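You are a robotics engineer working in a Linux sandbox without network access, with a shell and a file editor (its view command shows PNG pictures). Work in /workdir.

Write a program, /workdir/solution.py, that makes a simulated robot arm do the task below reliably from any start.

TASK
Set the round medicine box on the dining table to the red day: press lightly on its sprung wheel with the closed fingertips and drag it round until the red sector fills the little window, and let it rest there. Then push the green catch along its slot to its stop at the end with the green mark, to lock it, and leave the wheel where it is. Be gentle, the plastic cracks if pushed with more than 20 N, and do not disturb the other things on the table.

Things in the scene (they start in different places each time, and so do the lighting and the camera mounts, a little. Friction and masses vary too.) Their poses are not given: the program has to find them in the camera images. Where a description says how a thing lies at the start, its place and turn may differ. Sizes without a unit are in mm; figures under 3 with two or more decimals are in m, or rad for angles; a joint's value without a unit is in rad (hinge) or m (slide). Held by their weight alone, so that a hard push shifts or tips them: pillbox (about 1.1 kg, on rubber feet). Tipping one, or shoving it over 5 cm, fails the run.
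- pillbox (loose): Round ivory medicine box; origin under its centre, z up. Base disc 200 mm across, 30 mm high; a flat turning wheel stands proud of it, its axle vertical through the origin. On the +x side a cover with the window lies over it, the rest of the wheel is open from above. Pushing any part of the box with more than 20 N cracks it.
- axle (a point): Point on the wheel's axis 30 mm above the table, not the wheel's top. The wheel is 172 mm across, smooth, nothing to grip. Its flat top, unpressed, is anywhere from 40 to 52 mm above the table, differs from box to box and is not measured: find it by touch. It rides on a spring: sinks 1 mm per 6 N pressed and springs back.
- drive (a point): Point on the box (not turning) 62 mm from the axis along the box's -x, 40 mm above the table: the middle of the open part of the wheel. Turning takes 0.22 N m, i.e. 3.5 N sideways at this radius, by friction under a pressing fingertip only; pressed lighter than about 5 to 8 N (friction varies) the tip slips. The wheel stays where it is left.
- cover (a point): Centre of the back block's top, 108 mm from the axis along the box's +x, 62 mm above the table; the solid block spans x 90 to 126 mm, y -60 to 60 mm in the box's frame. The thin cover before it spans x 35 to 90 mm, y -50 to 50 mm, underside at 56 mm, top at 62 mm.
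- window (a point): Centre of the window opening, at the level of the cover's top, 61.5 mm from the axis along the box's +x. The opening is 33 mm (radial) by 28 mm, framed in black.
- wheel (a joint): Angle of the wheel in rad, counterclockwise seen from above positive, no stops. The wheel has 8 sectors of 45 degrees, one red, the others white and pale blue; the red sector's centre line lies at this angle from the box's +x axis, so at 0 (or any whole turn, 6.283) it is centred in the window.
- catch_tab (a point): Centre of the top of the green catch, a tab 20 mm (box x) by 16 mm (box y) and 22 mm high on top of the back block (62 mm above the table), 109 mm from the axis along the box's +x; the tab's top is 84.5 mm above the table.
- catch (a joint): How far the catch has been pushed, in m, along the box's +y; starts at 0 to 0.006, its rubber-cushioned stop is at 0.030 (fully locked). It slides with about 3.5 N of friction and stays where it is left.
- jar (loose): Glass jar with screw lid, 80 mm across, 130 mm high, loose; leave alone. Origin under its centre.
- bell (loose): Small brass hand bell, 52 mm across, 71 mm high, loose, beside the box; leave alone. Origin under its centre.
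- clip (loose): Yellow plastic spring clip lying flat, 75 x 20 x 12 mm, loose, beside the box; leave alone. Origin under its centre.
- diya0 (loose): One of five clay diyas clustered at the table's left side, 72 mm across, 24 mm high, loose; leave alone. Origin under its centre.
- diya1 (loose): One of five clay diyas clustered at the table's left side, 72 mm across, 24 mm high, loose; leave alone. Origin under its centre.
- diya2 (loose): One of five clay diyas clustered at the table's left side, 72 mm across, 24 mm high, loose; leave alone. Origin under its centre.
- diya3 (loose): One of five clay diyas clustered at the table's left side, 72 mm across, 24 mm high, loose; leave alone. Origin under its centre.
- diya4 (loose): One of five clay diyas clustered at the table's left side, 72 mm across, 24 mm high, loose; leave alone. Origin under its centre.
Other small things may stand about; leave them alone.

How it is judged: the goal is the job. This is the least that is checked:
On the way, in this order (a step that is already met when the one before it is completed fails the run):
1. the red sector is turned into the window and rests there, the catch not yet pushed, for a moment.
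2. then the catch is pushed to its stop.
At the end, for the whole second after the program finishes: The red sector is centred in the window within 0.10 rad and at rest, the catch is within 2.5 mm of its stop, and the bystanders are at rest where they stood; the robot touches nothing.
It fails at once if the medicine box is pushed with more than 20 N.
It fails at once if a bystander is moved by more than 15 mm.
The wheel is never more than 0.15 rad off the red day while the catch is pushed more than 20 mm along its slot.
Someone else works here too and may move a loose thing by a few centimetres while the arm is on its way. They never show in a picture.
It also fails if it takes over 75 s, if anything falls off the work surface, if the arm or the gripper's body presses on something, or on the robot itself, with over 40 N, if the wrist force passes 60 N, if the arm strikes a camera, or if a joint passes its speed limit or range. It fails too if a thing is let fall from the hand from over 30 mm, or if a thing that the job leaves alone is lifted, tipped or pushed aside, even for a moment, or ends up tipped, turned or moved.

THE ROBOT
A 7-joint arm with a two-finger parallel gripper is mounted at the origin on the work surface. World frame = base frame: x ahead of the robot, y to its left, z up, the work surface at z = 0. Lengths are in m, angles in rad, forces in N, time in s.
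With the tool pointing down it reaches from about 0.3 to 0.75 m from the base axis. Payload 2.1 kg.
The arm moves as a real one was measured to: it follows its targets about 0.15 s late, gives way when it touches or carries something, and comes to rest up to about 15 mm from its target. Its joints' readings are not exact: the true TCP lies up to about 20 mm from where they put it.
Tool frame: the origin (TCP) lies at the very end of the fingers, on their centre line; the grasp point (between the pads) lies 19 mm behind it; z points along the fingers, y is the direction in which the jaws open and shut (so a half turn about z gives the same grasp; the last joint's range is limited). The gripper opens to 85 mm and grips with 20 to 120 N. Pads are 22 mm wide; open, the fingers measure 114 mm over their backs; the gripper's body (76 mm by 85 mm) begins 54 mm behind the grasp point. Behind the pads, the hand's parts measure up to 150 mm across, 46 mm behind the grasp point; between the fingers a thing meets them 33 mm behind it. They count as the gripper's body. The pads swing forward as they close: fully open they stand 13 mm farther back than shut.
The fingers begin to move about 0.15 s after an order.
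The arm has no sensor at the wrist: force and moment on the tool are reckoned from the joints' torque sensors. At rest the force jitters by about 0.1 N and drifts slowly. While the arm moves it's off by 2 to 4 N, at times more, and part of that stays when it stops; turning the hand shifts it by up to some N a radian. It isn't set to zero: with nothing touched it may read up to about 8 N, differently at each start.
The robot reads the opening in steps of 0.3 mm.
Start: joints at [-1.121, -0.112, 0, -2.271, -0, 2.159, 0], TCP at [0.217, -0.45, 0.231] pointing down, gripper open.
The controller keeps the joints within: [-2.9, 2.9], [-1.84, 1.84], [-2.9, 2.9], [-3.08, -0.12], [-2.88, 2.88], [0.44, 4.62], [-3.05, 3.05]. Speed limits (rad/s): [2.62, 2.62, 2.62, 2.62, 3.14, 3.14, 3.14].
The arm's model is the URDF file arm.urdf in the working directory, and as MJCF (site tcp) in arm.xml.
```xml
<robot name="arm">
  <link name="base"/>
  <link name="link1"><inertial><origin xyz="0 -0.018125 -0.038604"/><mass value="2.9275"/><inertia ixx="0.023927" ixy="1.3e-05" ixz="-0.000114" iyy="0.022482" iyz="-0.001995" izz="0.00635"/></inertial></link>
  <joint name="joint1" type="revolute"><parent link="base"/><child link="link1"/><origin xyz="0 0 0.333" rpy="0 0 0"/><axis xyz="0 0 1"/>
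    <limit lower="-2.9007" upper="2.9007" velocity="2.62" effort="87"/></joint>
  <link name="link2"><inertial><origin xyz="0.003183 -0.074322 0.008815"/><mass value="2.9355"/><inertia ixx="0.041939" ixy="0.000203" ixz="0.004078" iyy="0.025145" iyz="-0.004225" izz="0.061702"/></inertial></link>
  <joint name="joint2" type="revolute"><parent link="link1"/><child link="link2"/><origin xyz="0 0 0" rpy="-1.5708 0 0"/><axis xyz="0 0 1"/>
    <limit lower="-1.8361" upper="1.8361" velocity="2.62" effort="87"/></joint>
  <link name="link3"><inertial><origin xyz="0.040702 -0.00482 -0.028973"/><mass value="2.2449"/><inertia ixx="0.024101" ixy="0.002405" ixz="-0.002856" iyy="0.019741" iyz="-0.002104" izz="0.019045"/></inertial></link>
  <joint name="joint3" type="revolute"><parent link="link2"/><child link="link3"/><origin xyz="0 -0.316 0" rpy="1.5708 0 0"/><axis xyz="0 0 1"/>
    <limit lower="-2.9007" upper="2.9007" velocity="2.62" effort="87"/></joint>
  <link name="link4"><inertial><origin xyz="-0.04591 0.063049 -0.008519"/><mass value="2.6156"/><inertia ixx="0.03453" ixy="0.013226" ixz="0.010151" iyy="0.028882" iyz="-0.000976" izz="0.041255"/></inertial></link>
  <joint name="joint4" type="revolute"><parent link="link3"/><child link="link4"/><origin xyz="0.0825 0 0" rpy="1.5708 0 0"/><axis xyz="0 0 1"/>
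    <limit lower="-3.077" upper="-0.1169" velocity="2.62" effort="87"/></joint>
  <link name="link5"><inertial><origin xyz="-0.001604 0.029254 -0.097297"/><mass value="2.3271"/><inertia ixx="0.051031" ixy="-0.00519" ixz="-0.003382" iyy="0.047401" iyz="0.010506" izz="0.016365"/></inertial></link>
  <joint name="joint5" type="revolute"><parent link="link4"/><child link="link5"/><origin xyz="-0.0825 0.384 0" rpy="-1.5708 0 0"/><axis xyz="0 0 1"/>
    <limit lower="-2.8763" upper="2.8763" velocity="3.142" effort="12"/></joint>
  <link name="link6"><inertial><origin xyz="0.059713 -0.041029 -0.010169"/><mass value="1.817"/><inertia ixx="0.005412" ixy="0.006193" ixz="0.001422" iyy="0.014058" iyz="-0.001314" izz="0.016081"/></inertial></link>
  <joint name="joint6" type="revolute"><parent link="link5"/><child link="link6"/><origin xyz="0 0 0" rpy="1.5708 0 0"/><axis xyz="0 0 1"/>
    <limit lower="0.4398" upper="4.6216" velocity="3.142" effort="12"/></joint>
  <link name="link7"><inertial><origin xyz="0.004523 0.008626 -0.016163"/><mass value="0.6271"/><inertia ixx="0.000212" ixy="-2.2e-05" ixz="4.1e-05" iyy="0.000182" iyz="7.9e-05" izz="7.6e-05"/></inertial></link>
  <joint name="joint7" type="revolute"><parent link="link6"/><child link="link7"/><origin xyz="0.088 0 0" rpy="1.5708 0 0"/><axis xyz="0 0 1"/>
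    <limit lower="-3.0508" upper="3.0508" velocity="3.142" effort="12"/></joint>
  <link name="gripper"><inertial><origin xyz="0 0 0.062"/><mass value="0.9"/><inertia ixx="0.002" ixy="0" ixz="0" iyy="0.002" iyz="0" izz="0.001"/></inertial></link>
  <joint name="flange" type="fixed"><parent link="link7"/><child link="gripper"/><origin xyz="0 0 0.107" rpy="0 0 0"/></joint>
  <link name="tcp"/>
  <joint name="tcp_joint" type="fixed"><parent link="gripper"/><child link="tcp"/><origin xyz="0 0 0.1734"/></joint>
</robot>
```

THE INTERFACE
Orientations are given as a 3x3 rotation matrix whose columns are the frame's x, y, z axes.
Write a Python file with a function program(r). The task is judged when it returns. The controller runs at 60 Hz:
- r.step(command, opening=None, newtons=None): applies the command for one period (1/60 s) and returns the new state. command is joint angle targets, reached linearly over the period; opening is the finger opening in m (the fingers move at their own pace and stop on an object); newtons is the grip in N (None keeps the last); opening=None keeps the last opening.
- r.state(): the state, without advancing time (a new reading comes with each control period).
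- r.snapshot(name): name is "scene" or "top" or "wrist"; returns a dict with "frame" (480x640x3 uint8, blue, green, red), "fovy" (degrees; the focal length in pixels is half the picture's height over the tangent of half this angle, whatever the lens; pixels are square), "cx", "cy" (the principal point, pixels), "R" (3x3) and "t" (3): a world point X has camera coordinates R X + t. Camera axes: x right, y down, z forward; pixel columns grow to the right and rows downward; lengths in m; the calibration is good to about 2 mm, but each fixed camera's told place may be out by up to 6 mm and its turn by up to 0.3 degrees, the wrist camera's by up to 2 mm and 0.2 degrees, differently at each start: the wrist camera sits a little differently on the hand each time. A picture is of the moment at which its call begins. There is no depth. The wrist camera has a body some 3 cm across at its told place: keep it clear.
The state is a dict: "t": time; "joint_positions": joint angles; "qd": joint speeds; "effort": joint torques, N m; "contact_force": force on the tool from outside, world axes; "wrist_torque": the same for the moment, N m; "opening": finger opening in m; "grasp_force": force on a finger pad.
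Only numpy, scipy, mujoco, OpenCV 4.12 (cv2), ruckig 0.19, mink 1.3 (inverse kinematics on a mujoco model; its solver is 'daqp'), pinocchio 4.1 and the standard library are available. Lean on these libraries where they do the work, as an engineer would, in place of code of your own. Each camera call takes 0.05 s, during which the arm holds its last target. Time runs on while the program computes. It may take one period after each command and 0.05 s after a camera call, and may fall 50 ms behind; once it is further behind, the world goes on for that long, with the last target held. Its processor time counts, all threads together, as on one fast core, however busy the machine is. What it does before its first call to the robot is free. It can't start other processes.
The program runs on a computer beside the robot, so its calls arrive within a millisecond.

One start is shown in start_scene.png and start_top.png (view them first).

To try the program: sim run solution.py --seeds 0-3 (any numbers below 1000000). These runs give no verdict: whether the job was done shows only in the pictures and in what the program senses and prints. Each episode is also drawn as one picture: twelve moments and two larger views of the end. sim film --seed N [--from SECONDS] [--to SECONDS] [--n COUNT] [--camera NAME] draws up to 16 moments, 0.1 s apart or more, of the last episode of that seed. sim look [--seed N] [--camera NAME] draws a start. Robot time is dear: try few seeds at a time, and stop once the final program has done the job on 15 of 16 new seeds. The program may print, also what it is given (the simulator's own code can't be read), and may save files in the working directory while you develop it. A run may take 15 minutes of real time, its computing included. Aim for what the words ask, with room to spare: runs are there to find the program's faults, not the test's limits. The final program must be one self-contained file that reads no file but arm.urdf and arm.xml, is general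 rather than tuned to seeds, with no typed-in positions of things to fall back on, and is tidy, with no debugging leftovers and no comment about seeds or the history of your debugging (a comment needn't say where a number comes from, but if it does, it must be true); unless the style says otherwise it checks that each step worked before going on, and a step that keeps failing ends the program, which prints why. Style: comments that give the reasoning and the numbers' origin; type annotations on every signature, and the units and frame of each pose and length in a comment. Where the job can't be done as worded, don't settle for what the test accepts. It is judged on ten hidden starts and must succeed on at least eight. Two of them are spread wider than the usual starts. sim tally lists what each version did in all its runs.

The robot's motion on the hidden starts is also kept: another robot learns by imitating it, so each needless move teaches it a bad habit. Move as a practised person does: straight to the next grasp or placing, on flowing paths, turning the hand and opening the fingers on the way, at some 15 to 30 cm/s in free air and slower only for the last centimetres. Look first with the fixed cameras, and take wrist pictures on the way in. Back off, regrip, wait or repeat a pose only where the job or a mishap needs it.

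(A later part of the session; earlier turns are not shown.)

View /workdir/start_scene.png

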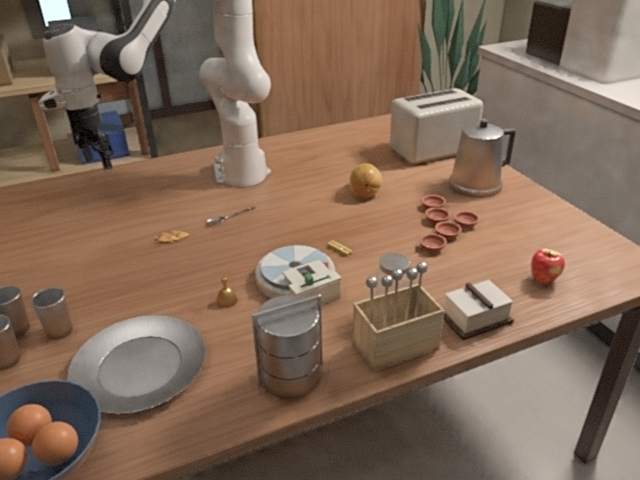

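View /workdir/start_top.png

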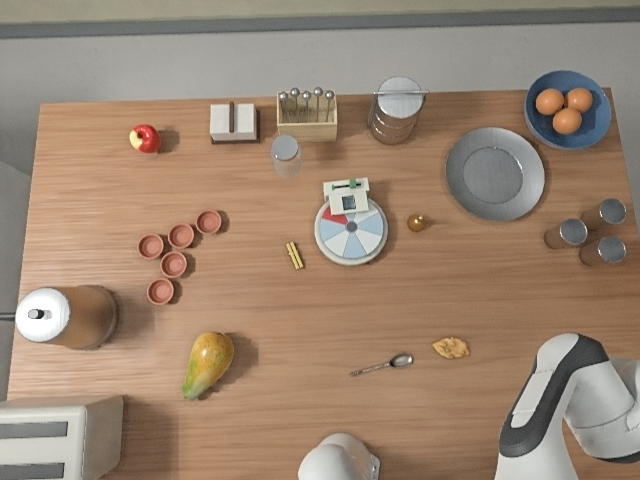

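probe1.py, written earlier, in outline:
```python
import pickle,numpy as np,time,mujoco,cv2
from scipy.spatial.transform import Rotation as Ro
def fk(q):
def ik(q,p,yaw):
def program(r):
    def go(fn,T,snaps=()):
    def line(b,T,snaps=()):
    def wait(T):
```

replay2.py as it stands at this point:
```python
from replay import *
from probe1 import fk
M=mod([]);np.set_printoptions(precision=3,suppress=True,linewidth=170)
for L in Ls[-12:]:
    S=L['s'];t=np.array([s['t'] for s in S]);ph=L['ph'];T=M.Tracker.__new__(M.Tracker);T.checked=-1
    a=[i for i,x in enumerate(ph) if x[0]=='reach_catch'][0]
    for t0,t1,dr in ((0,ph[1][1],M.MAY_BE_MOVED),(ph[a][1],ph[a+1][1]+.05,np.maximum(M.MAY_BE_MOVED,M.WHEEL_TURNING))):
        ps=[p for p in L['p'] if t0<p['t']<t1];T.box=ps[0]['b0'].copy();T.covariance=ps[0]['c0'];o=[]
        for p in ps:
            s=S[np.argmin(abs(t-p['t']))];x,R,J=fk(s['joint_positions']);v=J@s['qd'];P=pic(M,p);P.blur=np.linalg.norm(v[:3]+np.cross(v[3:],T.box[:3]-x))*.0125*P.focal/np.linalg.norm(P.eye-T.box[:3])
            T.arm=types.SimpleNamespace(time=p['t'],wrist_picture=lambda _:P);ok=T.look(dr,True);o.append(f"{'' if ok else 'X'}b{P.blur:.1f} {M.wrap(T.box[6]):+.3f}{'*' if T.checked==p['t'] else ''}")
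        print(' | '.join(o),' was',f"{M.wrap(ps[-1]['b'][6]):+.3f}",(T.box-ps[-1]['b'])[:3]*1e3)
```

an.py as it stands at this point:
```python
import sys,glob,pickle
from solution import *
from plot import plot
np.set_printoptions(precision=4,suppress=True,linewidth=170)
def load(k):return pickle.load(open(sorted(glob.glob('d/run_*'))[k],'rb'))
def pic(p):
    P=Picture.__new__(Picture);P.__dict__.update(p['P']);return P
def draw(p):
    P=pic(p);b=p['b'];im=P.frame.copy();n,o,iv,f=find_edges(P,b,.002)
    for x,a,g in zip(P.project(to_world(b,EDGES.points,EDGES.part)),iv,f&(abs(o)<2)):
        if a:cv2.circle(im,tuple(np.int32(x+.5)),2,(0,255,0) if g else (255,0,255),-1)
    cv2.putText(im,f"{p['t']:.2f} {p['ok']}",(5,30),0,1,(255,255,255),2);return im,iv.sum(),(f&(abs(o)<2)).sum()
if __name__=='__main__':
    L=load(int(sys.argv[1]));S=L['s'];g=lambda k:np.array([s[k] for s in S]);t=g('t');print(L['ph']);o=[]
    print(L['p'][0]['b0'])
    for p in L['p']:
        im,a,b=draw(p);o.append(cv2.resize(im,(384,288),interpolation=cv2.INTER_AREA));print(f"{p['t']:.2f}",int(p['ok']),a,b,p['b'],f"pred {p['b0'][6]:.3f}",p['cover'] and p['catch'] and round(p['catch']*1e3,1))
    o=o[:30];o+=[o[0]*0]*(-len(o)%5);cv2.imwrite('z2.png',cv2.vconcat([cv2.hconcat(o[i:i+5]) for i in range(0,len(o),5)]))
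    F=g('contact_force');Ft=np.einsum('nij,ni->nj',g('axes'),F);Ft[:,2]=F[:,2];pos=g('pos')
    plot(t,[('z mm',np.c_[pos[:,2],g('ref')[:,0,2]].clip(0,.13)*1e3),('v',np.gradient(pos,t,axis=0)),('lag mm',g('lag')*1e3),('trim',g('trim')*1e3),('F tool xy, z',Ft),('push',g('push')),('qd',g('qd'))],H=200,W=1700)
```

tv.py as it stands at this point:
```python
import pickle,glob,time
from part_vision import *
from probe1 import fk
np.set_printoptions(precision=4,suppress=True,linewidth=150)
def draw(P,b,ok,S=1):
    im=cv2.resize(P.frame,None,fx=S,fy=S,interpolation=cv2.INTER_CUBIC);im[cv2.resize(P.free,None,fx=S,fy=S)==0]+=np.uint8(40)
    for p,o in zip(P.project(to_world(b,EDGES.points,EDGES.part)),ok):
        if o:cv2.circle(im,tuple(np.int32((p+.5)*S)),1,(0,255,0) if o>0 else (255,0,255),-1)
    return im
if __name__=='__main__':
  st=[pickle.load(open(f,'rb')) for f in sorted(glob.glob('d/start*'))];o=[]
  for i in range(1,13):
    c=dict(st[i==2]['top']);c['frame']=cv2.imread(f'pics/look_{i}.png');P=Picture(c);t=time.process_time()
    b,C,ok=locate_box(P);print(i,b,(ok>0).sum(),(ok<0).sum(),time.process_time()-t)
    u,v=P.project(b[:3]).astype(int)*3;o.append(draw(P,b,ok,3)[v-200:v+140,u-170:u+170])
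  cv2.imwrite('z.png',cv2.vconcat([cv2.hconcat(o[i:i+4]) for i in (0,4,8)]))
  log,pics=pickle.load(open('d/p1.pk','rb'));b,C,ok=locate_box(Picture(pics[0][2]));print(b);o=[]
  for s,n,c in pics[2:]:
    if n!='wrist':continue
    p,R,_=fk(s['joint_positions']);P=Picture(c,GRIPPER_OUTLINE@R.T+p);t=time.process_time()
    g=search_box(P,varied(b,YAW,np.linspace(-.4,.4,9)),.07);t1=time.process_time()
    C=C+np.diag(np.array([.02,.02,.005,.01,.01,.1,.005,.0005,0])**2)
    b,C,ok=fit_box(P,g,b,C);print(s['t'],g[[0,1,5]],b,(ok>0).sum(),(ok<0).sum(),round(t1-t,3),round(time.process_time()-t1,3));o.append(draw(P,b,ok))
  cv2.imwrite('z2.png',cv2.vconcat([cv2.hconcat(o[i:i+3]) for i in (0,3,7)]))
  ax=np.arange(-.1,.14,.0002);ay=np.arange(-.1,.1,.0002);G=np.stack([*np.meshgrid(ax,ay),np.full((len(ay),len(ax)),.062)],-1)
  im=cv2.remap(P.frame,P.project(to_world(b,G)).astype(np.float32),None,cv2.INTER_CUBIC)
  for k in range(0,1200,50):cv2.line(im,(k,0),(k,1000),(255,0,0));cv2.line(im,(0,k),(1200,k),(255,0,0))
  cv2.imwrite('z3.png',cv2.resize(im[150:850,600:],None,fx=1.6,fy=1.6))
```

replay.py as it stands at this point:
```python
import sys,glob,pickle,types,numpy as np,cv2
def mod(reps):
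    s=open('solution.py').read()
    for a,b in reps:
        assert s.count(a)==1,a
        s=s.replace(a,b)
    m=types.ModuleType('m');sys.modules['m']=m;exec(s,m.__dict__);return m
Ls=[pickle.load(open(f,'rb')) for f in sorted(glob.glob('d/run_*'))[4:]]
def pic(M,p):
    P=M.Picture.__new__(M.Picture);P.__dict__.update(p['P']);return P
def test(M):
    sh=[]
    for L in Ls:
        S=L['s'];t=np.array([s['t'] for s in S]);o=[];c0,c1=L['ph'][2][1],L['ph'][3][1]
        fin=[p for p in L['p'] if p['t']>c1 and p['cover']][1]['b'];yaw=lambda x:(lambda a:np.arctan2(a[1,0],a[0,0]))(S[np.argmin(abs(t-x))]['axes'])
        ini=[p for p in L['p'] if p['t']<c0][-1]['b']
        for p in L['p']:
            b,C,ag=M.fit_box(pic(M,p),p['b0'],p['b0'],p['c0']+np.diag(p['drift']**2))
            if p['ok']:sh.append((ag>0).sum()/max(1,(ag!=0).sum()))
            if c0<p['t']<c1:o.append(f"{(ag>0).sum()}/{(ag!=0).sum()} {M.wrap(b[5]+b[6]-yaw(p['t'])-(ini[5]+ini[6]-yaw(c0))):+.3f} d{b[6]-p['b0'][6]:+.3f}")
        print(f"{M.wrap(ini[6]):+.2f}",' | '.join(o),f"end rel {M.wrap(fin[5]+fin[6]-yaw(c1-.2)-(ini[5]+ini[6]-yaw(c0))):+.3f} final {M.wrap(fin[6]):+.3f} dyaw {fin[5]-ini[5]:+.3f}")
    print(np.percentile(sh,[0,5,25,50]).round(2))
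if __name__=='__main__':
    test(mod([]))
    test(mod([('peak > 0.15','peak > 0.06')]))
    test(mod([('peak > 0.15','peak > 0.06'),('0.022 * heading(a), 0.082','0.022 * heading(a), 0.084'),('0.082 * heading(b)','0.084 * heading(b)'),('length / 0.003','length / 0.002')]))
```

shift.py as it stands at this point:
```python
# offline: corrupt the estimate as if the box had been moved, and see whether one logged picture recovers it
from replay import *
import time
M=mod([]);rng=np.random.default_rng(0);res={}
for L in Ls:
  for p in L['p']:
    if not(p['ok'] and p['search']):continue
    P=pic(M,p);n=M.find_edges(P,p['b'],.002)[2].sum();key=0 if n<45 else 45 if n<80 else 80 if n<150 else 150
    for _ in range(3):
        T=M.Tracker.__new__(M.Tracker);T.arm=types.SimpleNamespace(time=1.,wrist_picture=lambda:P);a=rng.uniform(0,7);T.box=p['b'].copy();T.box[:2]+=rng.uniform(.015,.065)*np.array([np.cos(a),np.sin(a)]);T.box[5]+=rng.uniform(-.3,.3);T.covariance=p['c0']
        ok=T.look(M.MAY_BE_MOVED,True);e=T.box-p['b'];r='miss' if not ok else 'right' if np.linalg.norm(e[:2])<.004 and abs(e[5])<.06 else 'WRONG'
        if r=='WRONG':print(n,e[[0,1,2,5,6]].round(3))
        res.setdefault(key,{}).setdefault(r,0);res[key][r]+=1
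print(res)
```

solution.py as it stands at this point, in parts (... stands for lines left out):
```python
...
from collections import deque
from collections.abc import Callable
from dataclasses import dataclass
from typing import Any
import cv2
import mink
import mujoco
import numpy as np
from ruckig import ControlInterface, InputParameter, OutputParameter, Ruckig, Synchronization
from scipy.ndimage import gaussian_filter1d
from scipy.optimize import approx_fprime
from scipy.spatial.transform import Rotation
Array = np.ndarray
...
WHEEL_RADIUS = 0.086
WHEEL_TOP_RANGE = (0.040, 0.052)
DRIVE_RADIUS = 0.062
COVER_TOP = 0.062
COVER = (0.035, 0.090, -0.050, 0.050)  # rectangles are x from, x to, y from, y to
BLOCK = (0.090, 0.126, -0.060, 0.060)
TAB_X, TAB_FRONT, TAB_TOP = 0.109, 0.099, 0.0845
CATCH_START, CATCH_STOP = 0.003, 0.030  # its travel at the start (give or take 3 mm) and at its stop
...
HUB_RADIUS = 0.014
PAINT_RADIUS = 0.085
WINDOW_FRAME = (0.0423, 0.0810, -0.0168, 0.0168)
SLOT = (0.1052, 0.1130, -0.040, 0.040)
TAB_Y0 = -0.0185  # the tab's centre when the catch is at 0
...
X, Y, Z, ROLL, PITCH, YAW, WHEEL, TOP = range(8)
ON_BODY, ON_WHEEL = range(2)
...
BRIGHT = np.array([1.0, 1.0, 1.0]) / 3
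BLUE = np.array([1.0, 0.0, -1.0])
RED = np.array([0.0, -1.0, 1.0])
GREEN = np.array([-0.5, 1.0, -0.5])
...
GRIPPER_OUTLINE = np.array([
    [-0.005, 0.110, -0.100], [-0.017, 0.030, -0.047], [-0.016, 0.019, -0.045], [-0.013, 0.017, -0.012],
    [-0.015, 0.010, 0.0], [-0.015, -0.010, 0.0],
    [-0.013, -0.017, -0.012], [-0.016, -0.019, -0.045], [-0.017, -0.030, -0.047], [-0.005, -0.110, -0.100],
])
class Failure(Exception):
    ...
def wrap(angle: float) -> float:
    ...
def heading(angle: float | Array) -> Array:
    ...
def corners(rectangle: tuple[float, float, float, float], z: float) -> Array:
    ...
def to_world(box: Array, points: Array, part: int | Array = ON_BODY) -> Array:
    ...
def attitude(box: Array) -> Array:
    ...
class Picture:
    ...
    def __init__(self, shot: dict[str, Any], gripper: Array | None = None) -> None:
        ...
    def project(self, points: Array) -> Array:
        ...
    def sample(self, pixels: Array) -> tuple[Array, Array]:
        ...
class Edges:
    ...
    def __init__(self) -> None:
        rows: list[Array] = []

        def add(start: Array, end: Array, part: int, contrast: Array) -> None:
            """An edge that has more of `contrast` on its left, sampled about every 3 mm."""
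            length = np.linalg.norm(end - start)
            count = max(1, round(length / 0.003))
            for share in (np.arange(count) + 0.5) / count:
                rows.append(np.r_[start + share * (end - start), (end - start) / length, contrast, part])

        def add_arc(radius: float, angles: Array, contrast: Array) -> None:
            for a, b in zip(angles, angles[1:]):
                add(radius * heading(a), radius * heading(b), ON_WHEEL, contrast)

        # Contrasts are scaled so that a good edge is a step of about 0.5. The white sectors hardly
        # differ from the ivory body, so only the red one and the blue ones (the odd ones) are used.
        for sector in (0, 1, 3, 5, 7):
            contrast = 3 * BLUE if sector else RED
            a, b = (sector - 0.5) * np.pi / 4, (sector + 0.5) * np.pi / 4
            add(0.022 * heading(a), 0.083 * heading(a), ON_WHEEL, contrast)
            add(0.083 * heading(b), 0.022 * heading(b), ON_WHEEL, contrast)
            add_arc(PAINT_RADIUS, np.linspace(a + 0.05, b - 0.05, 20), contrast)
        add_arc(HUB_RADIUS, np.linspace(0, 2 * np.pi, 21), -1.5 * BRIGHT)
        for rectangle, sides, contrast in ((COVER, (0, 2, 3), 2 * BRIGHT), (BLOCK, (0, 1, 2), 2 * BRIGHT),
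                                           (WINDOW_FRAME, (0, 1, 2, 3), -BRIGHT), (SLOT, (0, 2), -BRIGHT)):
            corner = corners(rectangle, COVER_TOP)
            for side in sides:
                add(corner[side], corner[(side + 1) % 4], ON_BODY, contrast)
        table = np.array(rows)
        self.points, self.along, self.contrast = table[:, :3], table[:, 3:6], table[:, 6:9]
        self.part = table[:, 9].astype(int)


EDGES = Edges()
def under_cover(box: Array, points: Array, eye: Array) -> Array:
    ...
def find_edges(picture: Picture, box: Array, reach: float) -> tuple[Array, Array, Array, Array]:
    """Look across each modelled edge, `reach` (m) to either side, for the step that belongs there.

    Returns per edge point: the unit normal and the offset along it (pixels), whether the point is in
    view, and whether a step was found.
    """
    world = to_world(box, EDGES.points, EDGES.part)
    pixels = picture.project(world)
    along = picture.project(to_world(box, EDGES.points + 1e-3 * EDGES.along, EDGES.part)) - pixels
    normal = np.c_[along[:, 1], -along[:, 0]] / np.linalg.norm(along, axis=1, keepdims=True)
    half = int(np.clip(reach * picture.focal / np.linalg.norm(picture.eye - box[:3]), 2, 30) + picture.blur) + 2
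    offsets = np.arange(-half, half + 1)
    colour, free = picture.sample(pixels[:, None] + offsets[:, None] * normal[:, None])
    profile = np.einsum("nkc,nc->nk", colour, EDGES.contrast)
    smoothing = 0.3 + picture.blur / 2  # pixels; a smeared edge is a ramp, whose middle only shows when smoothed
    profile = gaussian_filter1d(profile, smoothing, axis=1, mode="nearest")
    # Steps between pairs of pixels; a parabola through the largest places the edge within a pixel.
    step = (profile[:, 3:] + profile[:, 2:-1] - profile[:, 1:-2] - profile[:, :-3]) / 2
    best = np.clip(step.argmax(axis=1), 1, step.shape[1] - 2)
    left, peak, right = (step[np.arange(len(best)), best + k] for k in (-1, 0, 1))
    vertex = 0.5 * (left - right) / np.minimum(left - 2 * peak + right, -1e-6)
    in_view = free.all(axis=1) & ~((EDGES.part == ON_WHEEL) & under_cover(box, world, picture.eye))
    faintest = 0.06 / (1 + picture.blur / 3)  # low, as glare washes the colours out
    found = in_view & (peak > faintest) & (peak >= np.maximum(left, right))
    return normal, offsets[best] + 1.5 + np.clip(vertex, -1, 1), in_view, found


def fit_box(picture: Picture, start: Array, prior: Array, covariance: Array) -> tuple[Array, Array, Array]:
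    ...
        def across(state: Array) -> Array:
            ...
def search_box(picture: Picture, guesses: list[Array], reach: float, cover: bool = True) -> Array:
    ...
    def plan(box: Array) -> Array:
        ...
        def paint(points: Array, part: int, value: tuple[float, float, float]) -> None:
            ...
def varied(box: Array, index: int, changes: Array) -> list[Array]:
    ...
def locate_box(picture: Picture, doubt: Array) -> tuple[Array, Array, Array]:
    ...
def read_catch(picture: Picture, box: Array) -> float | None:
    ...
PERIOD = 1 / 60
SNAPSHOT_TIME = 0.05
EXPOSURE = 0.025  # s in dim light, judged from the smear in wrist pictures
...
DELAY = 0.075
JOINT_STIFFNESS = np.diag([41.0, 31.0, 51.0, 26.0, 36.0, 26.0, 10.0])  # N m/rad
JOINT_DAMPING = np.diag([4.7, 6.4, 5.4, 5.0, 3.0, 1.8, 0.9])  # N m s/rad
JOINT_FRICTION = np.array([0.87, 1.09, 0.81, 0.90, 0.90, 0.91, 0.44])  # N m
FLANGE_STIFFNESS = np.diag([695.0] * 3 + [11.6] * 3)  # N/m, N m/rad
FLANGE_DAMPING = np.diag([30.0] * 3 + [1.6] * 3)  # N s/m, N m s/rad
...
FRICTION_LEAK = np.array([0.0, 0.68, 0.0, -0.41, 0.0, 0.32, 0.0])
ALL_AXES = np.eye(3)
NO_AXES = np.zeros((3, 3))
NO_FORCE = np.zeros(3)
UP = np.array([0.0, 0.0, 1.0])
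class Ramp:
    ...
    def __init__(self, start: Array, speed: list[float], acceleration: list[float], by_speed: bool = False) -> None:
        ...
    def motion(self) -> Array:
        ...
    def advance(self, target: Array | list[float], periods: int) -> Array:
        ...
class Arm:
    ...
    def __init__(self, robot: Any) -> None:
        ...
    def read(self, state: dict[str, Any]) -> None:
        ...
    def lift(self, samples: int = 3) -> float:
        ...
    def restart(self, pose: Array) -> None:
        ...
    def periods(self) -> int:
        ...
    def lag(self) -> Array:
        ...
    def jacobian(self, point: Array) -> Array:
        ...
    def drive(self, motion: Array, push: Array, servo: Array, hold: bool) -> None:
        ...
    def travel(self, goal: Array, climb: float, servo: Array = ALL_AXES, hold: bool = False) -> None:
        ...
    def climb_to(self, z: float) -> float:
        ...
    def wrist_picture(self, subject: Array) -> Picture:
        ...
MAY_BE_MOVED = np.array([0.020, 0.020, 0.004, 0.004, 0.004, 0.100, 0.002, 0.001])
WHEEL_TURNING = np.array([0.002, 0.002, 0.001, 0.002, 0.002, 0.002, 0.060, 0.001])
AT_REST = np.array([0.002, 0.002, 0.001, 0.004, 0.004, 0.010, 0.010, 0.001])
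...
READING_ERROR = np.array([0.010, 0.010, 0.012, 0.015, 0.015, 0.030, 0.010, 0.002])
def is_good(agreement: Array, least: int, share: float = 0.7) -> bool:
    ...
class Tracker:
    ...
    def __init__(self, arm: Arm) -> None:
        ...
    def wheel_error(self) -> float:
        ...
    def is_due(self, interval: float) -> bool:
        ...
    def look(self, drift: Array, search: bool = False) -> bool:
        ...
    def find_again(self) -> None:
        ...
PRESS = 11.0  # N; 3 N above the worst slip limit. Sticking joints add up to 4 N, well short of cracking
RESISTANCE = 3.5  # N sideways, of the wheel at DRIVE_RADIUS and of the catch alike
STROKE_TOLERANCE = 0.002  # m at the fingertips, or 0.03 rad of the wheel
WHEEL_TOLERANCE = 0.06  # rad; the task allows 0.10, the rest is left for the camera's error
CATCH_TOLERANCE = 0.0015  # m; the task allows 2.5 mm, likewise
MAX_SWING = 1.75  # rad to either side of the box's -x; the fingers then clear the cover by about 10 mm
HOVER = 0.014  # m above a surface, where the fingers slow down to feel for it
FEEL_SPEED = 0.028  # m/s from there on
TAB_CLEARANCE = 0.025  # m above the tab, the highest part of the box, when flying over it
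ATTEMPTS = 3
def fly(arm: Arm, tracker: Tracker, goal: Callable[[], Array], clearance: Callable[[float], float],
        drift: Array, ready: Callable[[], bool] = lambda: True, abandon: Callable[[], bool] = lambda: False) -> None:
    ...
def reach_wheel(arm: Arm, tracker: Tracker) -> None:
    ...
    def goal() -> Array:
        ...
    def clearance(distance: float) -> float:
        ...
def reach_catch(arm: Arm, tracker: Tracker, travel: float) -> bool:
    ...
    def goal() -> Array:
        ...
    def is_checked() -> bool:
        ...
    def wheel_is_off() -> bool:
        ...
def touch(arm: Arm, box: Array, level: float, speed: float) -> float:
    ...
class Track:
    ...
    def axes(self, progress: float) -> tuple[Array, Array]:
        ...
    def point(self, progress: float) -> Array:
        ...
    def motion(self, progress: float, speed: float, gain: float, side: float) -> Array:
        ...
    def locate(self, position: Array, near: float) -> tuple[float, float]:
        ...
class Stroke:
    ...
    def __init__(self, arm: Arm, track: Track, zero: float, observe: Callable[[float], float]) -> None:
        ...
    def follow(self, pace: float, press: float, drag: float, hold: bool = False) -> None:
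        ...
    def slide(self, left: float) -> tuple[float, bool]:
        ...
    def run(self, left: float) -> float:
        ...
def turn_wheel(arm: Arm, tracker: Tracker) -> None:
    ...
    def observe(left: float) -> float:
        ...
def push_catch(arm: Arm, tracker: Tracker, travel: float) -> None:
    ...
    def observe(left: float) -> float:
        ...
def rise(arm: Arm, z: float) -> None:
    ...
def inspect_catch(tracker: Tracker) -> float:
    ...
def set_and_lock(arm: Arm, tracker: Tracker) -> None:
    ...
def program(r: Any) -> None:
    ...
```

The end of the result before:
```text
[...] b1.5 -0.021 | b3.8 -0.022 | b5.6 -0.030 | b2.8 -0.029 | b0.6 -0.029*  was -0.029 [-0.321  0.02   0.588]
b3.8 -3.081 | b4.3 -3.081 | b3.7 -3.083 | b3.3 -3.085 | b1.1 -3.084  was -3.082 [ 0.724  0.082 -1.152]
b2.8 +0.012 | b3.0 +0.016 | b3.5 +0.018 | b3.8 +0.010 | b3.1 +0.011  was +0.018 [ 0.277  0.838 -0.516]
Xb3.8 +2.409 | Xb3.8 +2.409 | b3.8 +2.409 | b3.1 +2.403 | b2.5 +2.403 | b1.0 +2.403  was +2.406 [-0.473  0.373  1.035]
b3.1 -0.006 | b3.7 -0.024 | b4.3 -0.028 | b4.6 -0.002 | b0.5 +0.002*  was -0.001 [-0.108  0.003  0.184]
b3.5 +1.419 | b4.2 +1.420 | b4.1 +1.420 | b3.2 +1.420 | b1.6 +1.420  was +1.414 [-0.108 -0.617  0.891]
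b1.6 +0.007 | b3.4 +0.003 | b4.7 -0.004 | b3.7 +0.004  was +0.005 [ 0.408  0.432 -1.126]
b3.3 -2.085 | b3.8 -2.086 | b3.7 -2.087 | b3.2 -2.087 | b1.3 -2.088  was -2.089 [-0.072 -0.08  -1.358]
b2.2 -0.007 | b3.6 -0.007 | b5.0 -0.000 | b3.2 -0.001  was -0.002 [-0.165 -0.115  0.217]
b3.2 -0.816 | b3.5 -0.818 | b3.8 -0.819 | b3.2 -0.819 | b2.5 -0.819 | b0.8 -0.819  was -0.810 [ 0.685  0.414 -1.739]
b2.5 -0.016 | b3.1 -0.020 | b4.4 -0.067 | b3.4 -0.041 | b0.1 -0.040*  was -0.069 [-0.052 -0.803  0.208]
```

```bash
cd /workdir; cat > replay3.py <<'E'
from replay import *
from probe1 import fk
M=mod([]);np.set_printoptions(precision=4,suppress=True,linewidth=170)
L=Ls[-8];S=L['s'];t=np.array([s['t'] for s in S]);ph=L['ph'];T=M.Tracker.__new__(M.Tracker);T.checked=-1
ps=[p for p in L['p'] if p['t']<ph[1][1]];T.box=ps[0]['b0'].copy();T.covariance=ps[0]['c0'];o=[]
for p in ps:
    s=S[np.argmin(abs(t-p['t']))];x,R,J=fk(s['joint_positions']);v=J@s['qd'];P=pic(M,p);P.blur=np.linalg.norm(v[:3]+np.cross(v[3:],T.box[:3]-x))*.0125*P.focal/np.linalg.norm(P.eye-T.box[:3])
    b0=T.box.copy();f=M.fit_box(P,b0,b0,T.covariance+np.diag(M.MAY_BE_MOVED**2))
    T.arm=types.SimpleNamespace(time=p['t'],wrist_picture=lambda _:P);ok=T.look(M.MAY_BE_MOVED,True);print(p['t'],ok,(f[2]>0).sum(),(f[2]!=0).sum(),T.box,p['b'])
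    im=P.frame.copy()
    for b,c in((T.box,(0,255,0)),(p['b'],(255,0,255))):
        for u in P.project(M.to_world(b,M.EDGES.points,M.EDGES.part)):cv2.circle(im,tuple(np.int32(u+.5)),1,c,-1)
    o.append(im)
cv2.imwrite('z.png',cv2.hconcat(o[-3:]))
E
python replay3.py
```

View /workdir/z.png

```text
2.0417 True 90 94 [ 0.5803  0.0845  0.007   0.0028 -0.002  -0.4922  2.1605  0.0487] [ 0.5823  0.0846  0.006  -0.0036 -0.0229 -0.5061  2.1605  0.0487]
2.375 True 30 35 [ 0.5821  0.088   0.0083  0.0064 -0.0012 -0.4843  2.1606  0.0488] [ 0.5827  0.0853  0.0098 -0.0048 -0.0226 -0.5128  2.1605  0.0488]
2.7083 True 32 43 [ 0.578   0.0919  0.0132  0.0028  0.0022 -0.4355  2.1605  0.0491] [ 0.5834  0.0862  0.0134 -0.0097 -0.0236 -0.5087  2.1605  0.0488]
3.025 True 64 76 [ 0.5787  0.0922  0.0109  0.0126  0.0114 -0.4615  2.163   0.0506] [ 0.5839  0.0894  0.0093 -0.0066 -0.0241 -0.5073  2.1599  0.0496]
3.3417 True 44 52 [ 0.5768  0.0948  0.01    0.0223  0.0218 -0.4504  2.1627  0.0503] [ 0.5828  0.0915  0.009  -0.0009 -0.0248 -0.5022  2.1596  0.0495]
```

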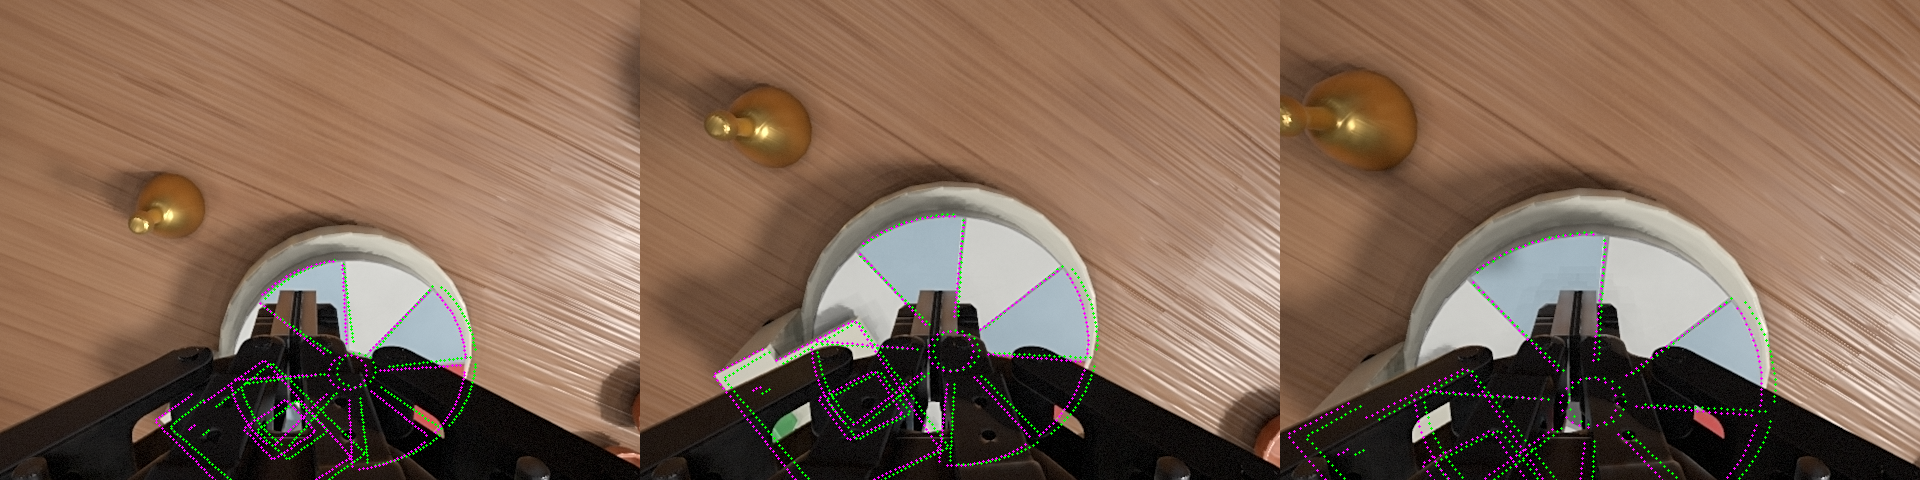

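```bash
cd /workdir; python - <<'E'
s=open('solution.py').read()
def rep(a,b):
    global s
    assert s.count(a)==1,a
    s=s.replace(a,b)
rep("        self.part = table[:, 9].astype(int)\n","        self.part = table[:, 9].astype(int)\n        self.is_blue = (self.contrast == 3 * BLUE).all(axis=1)\n")
rep("    smoothing = 0.3","""    # Just outside a blue sector's rim lies a bigger step, from the ivory base to the table. Cutting the
    # profile off at ivory's level (0.7 below the blue) hides it.
    blue = profile[EDGES.is_blue]
    profile[EDGES.is_blue] = np.maximum(blue, blue.max(axis=1, keepdims=True) - 0.7)
    smoothing = 0.3""")
open('solution.py','w').write(s)
E
python replay3.py; python replay2.py; sed -i 's/^def pic(M,p):/def pic(M,p):\n    p["P"].setdefault("blur",0.)/' replay.py; sed -i 's/lambda:P/lambda _:P/; s/^for L in Ls:/for L in Ls[::2]:/' shift.py; python shift.py
python - <<'E'
from an import *
st=[pickle.load(open(f,'rb')) for f in sorted(glob.glob('d/start*'))];o=[]
for i in list(range(1,13))+list(range(14,38)):
    c=dict(st[i==2]['top']);c['frame']=cv2.imread(f'pics/look_{i}.png');b,C,ok=locate_box(Picture(c),np.zeros(8));o.append((ok>0).sum()/(ok!=0).sum())
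print(np.min(o),np.mean(o))
for s in st:
    b,C,ok=locate_box(Picture(s['scene']),np.zeros(8));print(b,is_good(ok,150),locate_box(Picture(s['top']),np.zeros(8))[0])
E
```

```text
2.0417 True 97 97 [ 0.583   0.0873  0.0025 -0.0017  0.0008 -0.4887  2.1607  0.0485] [ 0.5823  0.0846  0.006  -0.0036 -0.0229 -0.5061  2.1605  0.0487]
2.375 True 37 37 [ 0.5837  0.0885  0.0044 -0.0024  0.0019 -0.4991  2.1607  0.0486] [ 0.5827  0.0853  0.0098 -0.0048 -0.0226 -0.5128  2.1605  0.0488]
2.7083 True 38 38 [ 0.5834  0.0885  0.0078 -0.004   0.0028 -0.5035  2.1607  0.0488] [ 0.5834  0.0862  0.0134 -0.0097 -0.0236 -0.5087  2.1605  0.0488]
3.025 True 75 75 [ 0.5829  0.0901  0.0064  0.0002  0.0042 -0.5046  2.1626  0.0502] [ 0.5839  0.0894  0.0093 -0.0066 -0.0241 -0.5073  2.1599  0.0496]
3.3417 True 48 48 [ 0.5817  0.092   0.0066  0.0055  0.0046 -0.4986  2.1624  0.0501] [ 0.5828  0.0915  0.009  -0.0009 -0.0248 -0.5022  2.1596  0.0495]
b3.9 -2.622 | b4.3 -2.620 | b3.9 -2.622 | b3.3 -2.621 | b1.8 -2.620  was -2.614 [-0.195  0.14   0.787]
b2.7 +0.000 | b3.3 +0.011 | b4.0 +0.013 | b4.2 +0.006 | b1.2 +0.008*  was +0.010 [0.016 0.081 0.104]
b3.3 -2.655 | b3.8 -2.654 | b3.6 -2.655 | b3.2 -2.656 | b1.6 -2.657  was -2.658 [-0.308 -0.581  0.727]
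b2.3 +0.000 | b3.4 +0.014 | b3.9 +0.010 | b4.3 +0.009 | b1.3 +0.009*  was +0.009 [-0.039 -0.056  0.176]
b4.2 +0.949 | b4.4 +0.949 | b4.1 +0.949 | b3.0 +0.949 | b1.9 +0.949  was +0.956 [ 0.198  0.533 -1.635]
b2.5 +0.019 | b3.0 +0.020 | b4.4 +0.069 | b3.8 +0.068  was +0.066 [-0.108 -0.104  0.029]
b3.5 -0.759 | b4.2 -0.764 | b3.7 -0.764 | b3.2 -0.764 | b1.6 -0.764  was -0.760 [ 0.711  0.212 -2.56 ]
b2.8 -0.008 | b3.5 -0.008 | b4.7 -0.021 | b3.2 -0.002  was -0.003 [-0.103  0.489  0.186]
b3.5 +2.161 | b3.7 +2.161 | b3.8 +2.161 | b3.1 +2.163 | b2.3 +2.162  was +2.160 [-1.136  0.521 -2.407]
b2.3 -0.009 | b3.8 -0.009 | b4.9 -0.048 | b4.1 -0.038 | b0.8 -0.034*  was -0.033 [-0.158  0.237  0.43 ]
b3.1 -1.334 | b3.4 -1.335 | b3.7 -1.337 | b3.0 -1.337 | b2.6 -1.337 | b0.9 -1.337  was -1.346 [1.026 0.13  4.406]
b1.8 +0.002 | b3.6 -0.003 | b4.8 -0.003 | b3.1 +0.002  was +0.002 [-0.887 -0.118  1.148]
Xb3.3 -2.085 | Xb3.7 -2.085 | Xb4.8 -2.085 | Xb1.8 -2.085 | Xb0.1 -2.085 | Xb0.0 -2.085 | Xb2.9 -2.085 | Xb0.7 -2.085 | Xb1.0 -2.085 | Xb2.4 -2.085 | Xb2.0 -2.085 | Xb0.5 -2.085  was -2.087 [-95.281  80.003  -3.413]
b1.5 -0.021 | b3.8 -0.025 | b5.6 -0.030 | b2.8 -0.028 | b0.6 -0.029*  was -0.029 [-0.274 -0.018  0.526]
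b3.8 -3.083 | b4.3 -3.081 | b3.7 -3.083 | b3.3 -3.084 | b1.1 -3.084  was -3.082 [ 0.318 -0.359 -0.313]
b2.8 +0.013 | b3.0 +0.017 | b3.5 +0.017 | b3.8 +0.014 | b3.0 +0.016  was +0.018 [ 0.165  0.098 -0.211]
b3.8 +2.409 | Xb3.8 +2.409 | b3.8 +2.408 | b3.1 +2.404 | b2.5 +2.404 | b1.0 +2.404  was +2.406 [-0.482  0.332  1.01 ]
b3.1 -0.005 | b3.7 -0.025 | b4.3 -0.028 | b4.6 -0.003 | b0.5 +0.001*  was -0.001 [-0.085  0.035  0.151]
b3.5 +1.417 | b4.2 +1.417 | b4.1 +1.417 | b3.2 +1.417 | b1.6 +1.417  was +1.414 [-0.005 -1.167  1.061]
b1.6 +0.007 | b3.4 +0.010 | b4.7 -0.002 | b3.6 -0.001  was +0.005 [ 0.039  1.051 -1.66 ]
b3.3 -2.083 | b3.8 -2.084 | b3.7 -2.085 | b3.2 -2.086 | b1.3 -2.086  was -2.089 [ 0.167 -0.571 -1.29 ]
b2.2 -0.007 | b3.6 -0.009 | b5.0 -0.000 | b3.2 -0.000  was -0.002 [-0.014 -0.318  0.14 ]
b3.2 -0.817 | b3.5 -0.821 | b3.8 -0.824 | b3.2 -0.824 | b2.5 -0.823 | b0.8 -0.823  was -0.810 [ 0.848  0.1   -0.417]
b2.5 -0.016 | b3.1 -0.020 | b4.4 -0.078 | b3.4 -0.043 | b0.1 -0.038*  was -0.069 [-0.043 -0.971  0.209]
41 [ 0.    -0.    -0.001 -0.067  0.069]
41 [ 0.    -0.    -0.001  0.077 -0.074]
41 [ 0.    -0.    -0.001 -0.146  0.149]
46 [-0.    0.    0.   -0.06  0.06]
90 [ 0.     0.    -0.001  0.146 -0.145]
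{80: {'right': 28, 'miss': 4, 'WRONG': 1}, 150: {'right': 126}, 45: {'right': 42, 'miss': 8, 'WRONG': 1}, 0: {'miss': 23, 'WRONG': 3, 'right': 7}}
0.9560439560439561 0.9824349950109386
[ 0.4817 -0.0585  0.0041 -0.0011  0.0062 -0.5944 -1.5849  0.051 ] True [ 0.4962 -0.0616  0.0051 -0.001  -0.0022 -0.5888 -1.609   0.0524]
[0.6161 0.0496 0.0035 0.0061 0.0006 0.4443 2.2034 0.0429] True [ 0.6011  0.0611  0.0056  0.0001 -0.0022  0.4543  2.2206  0.0468]
```

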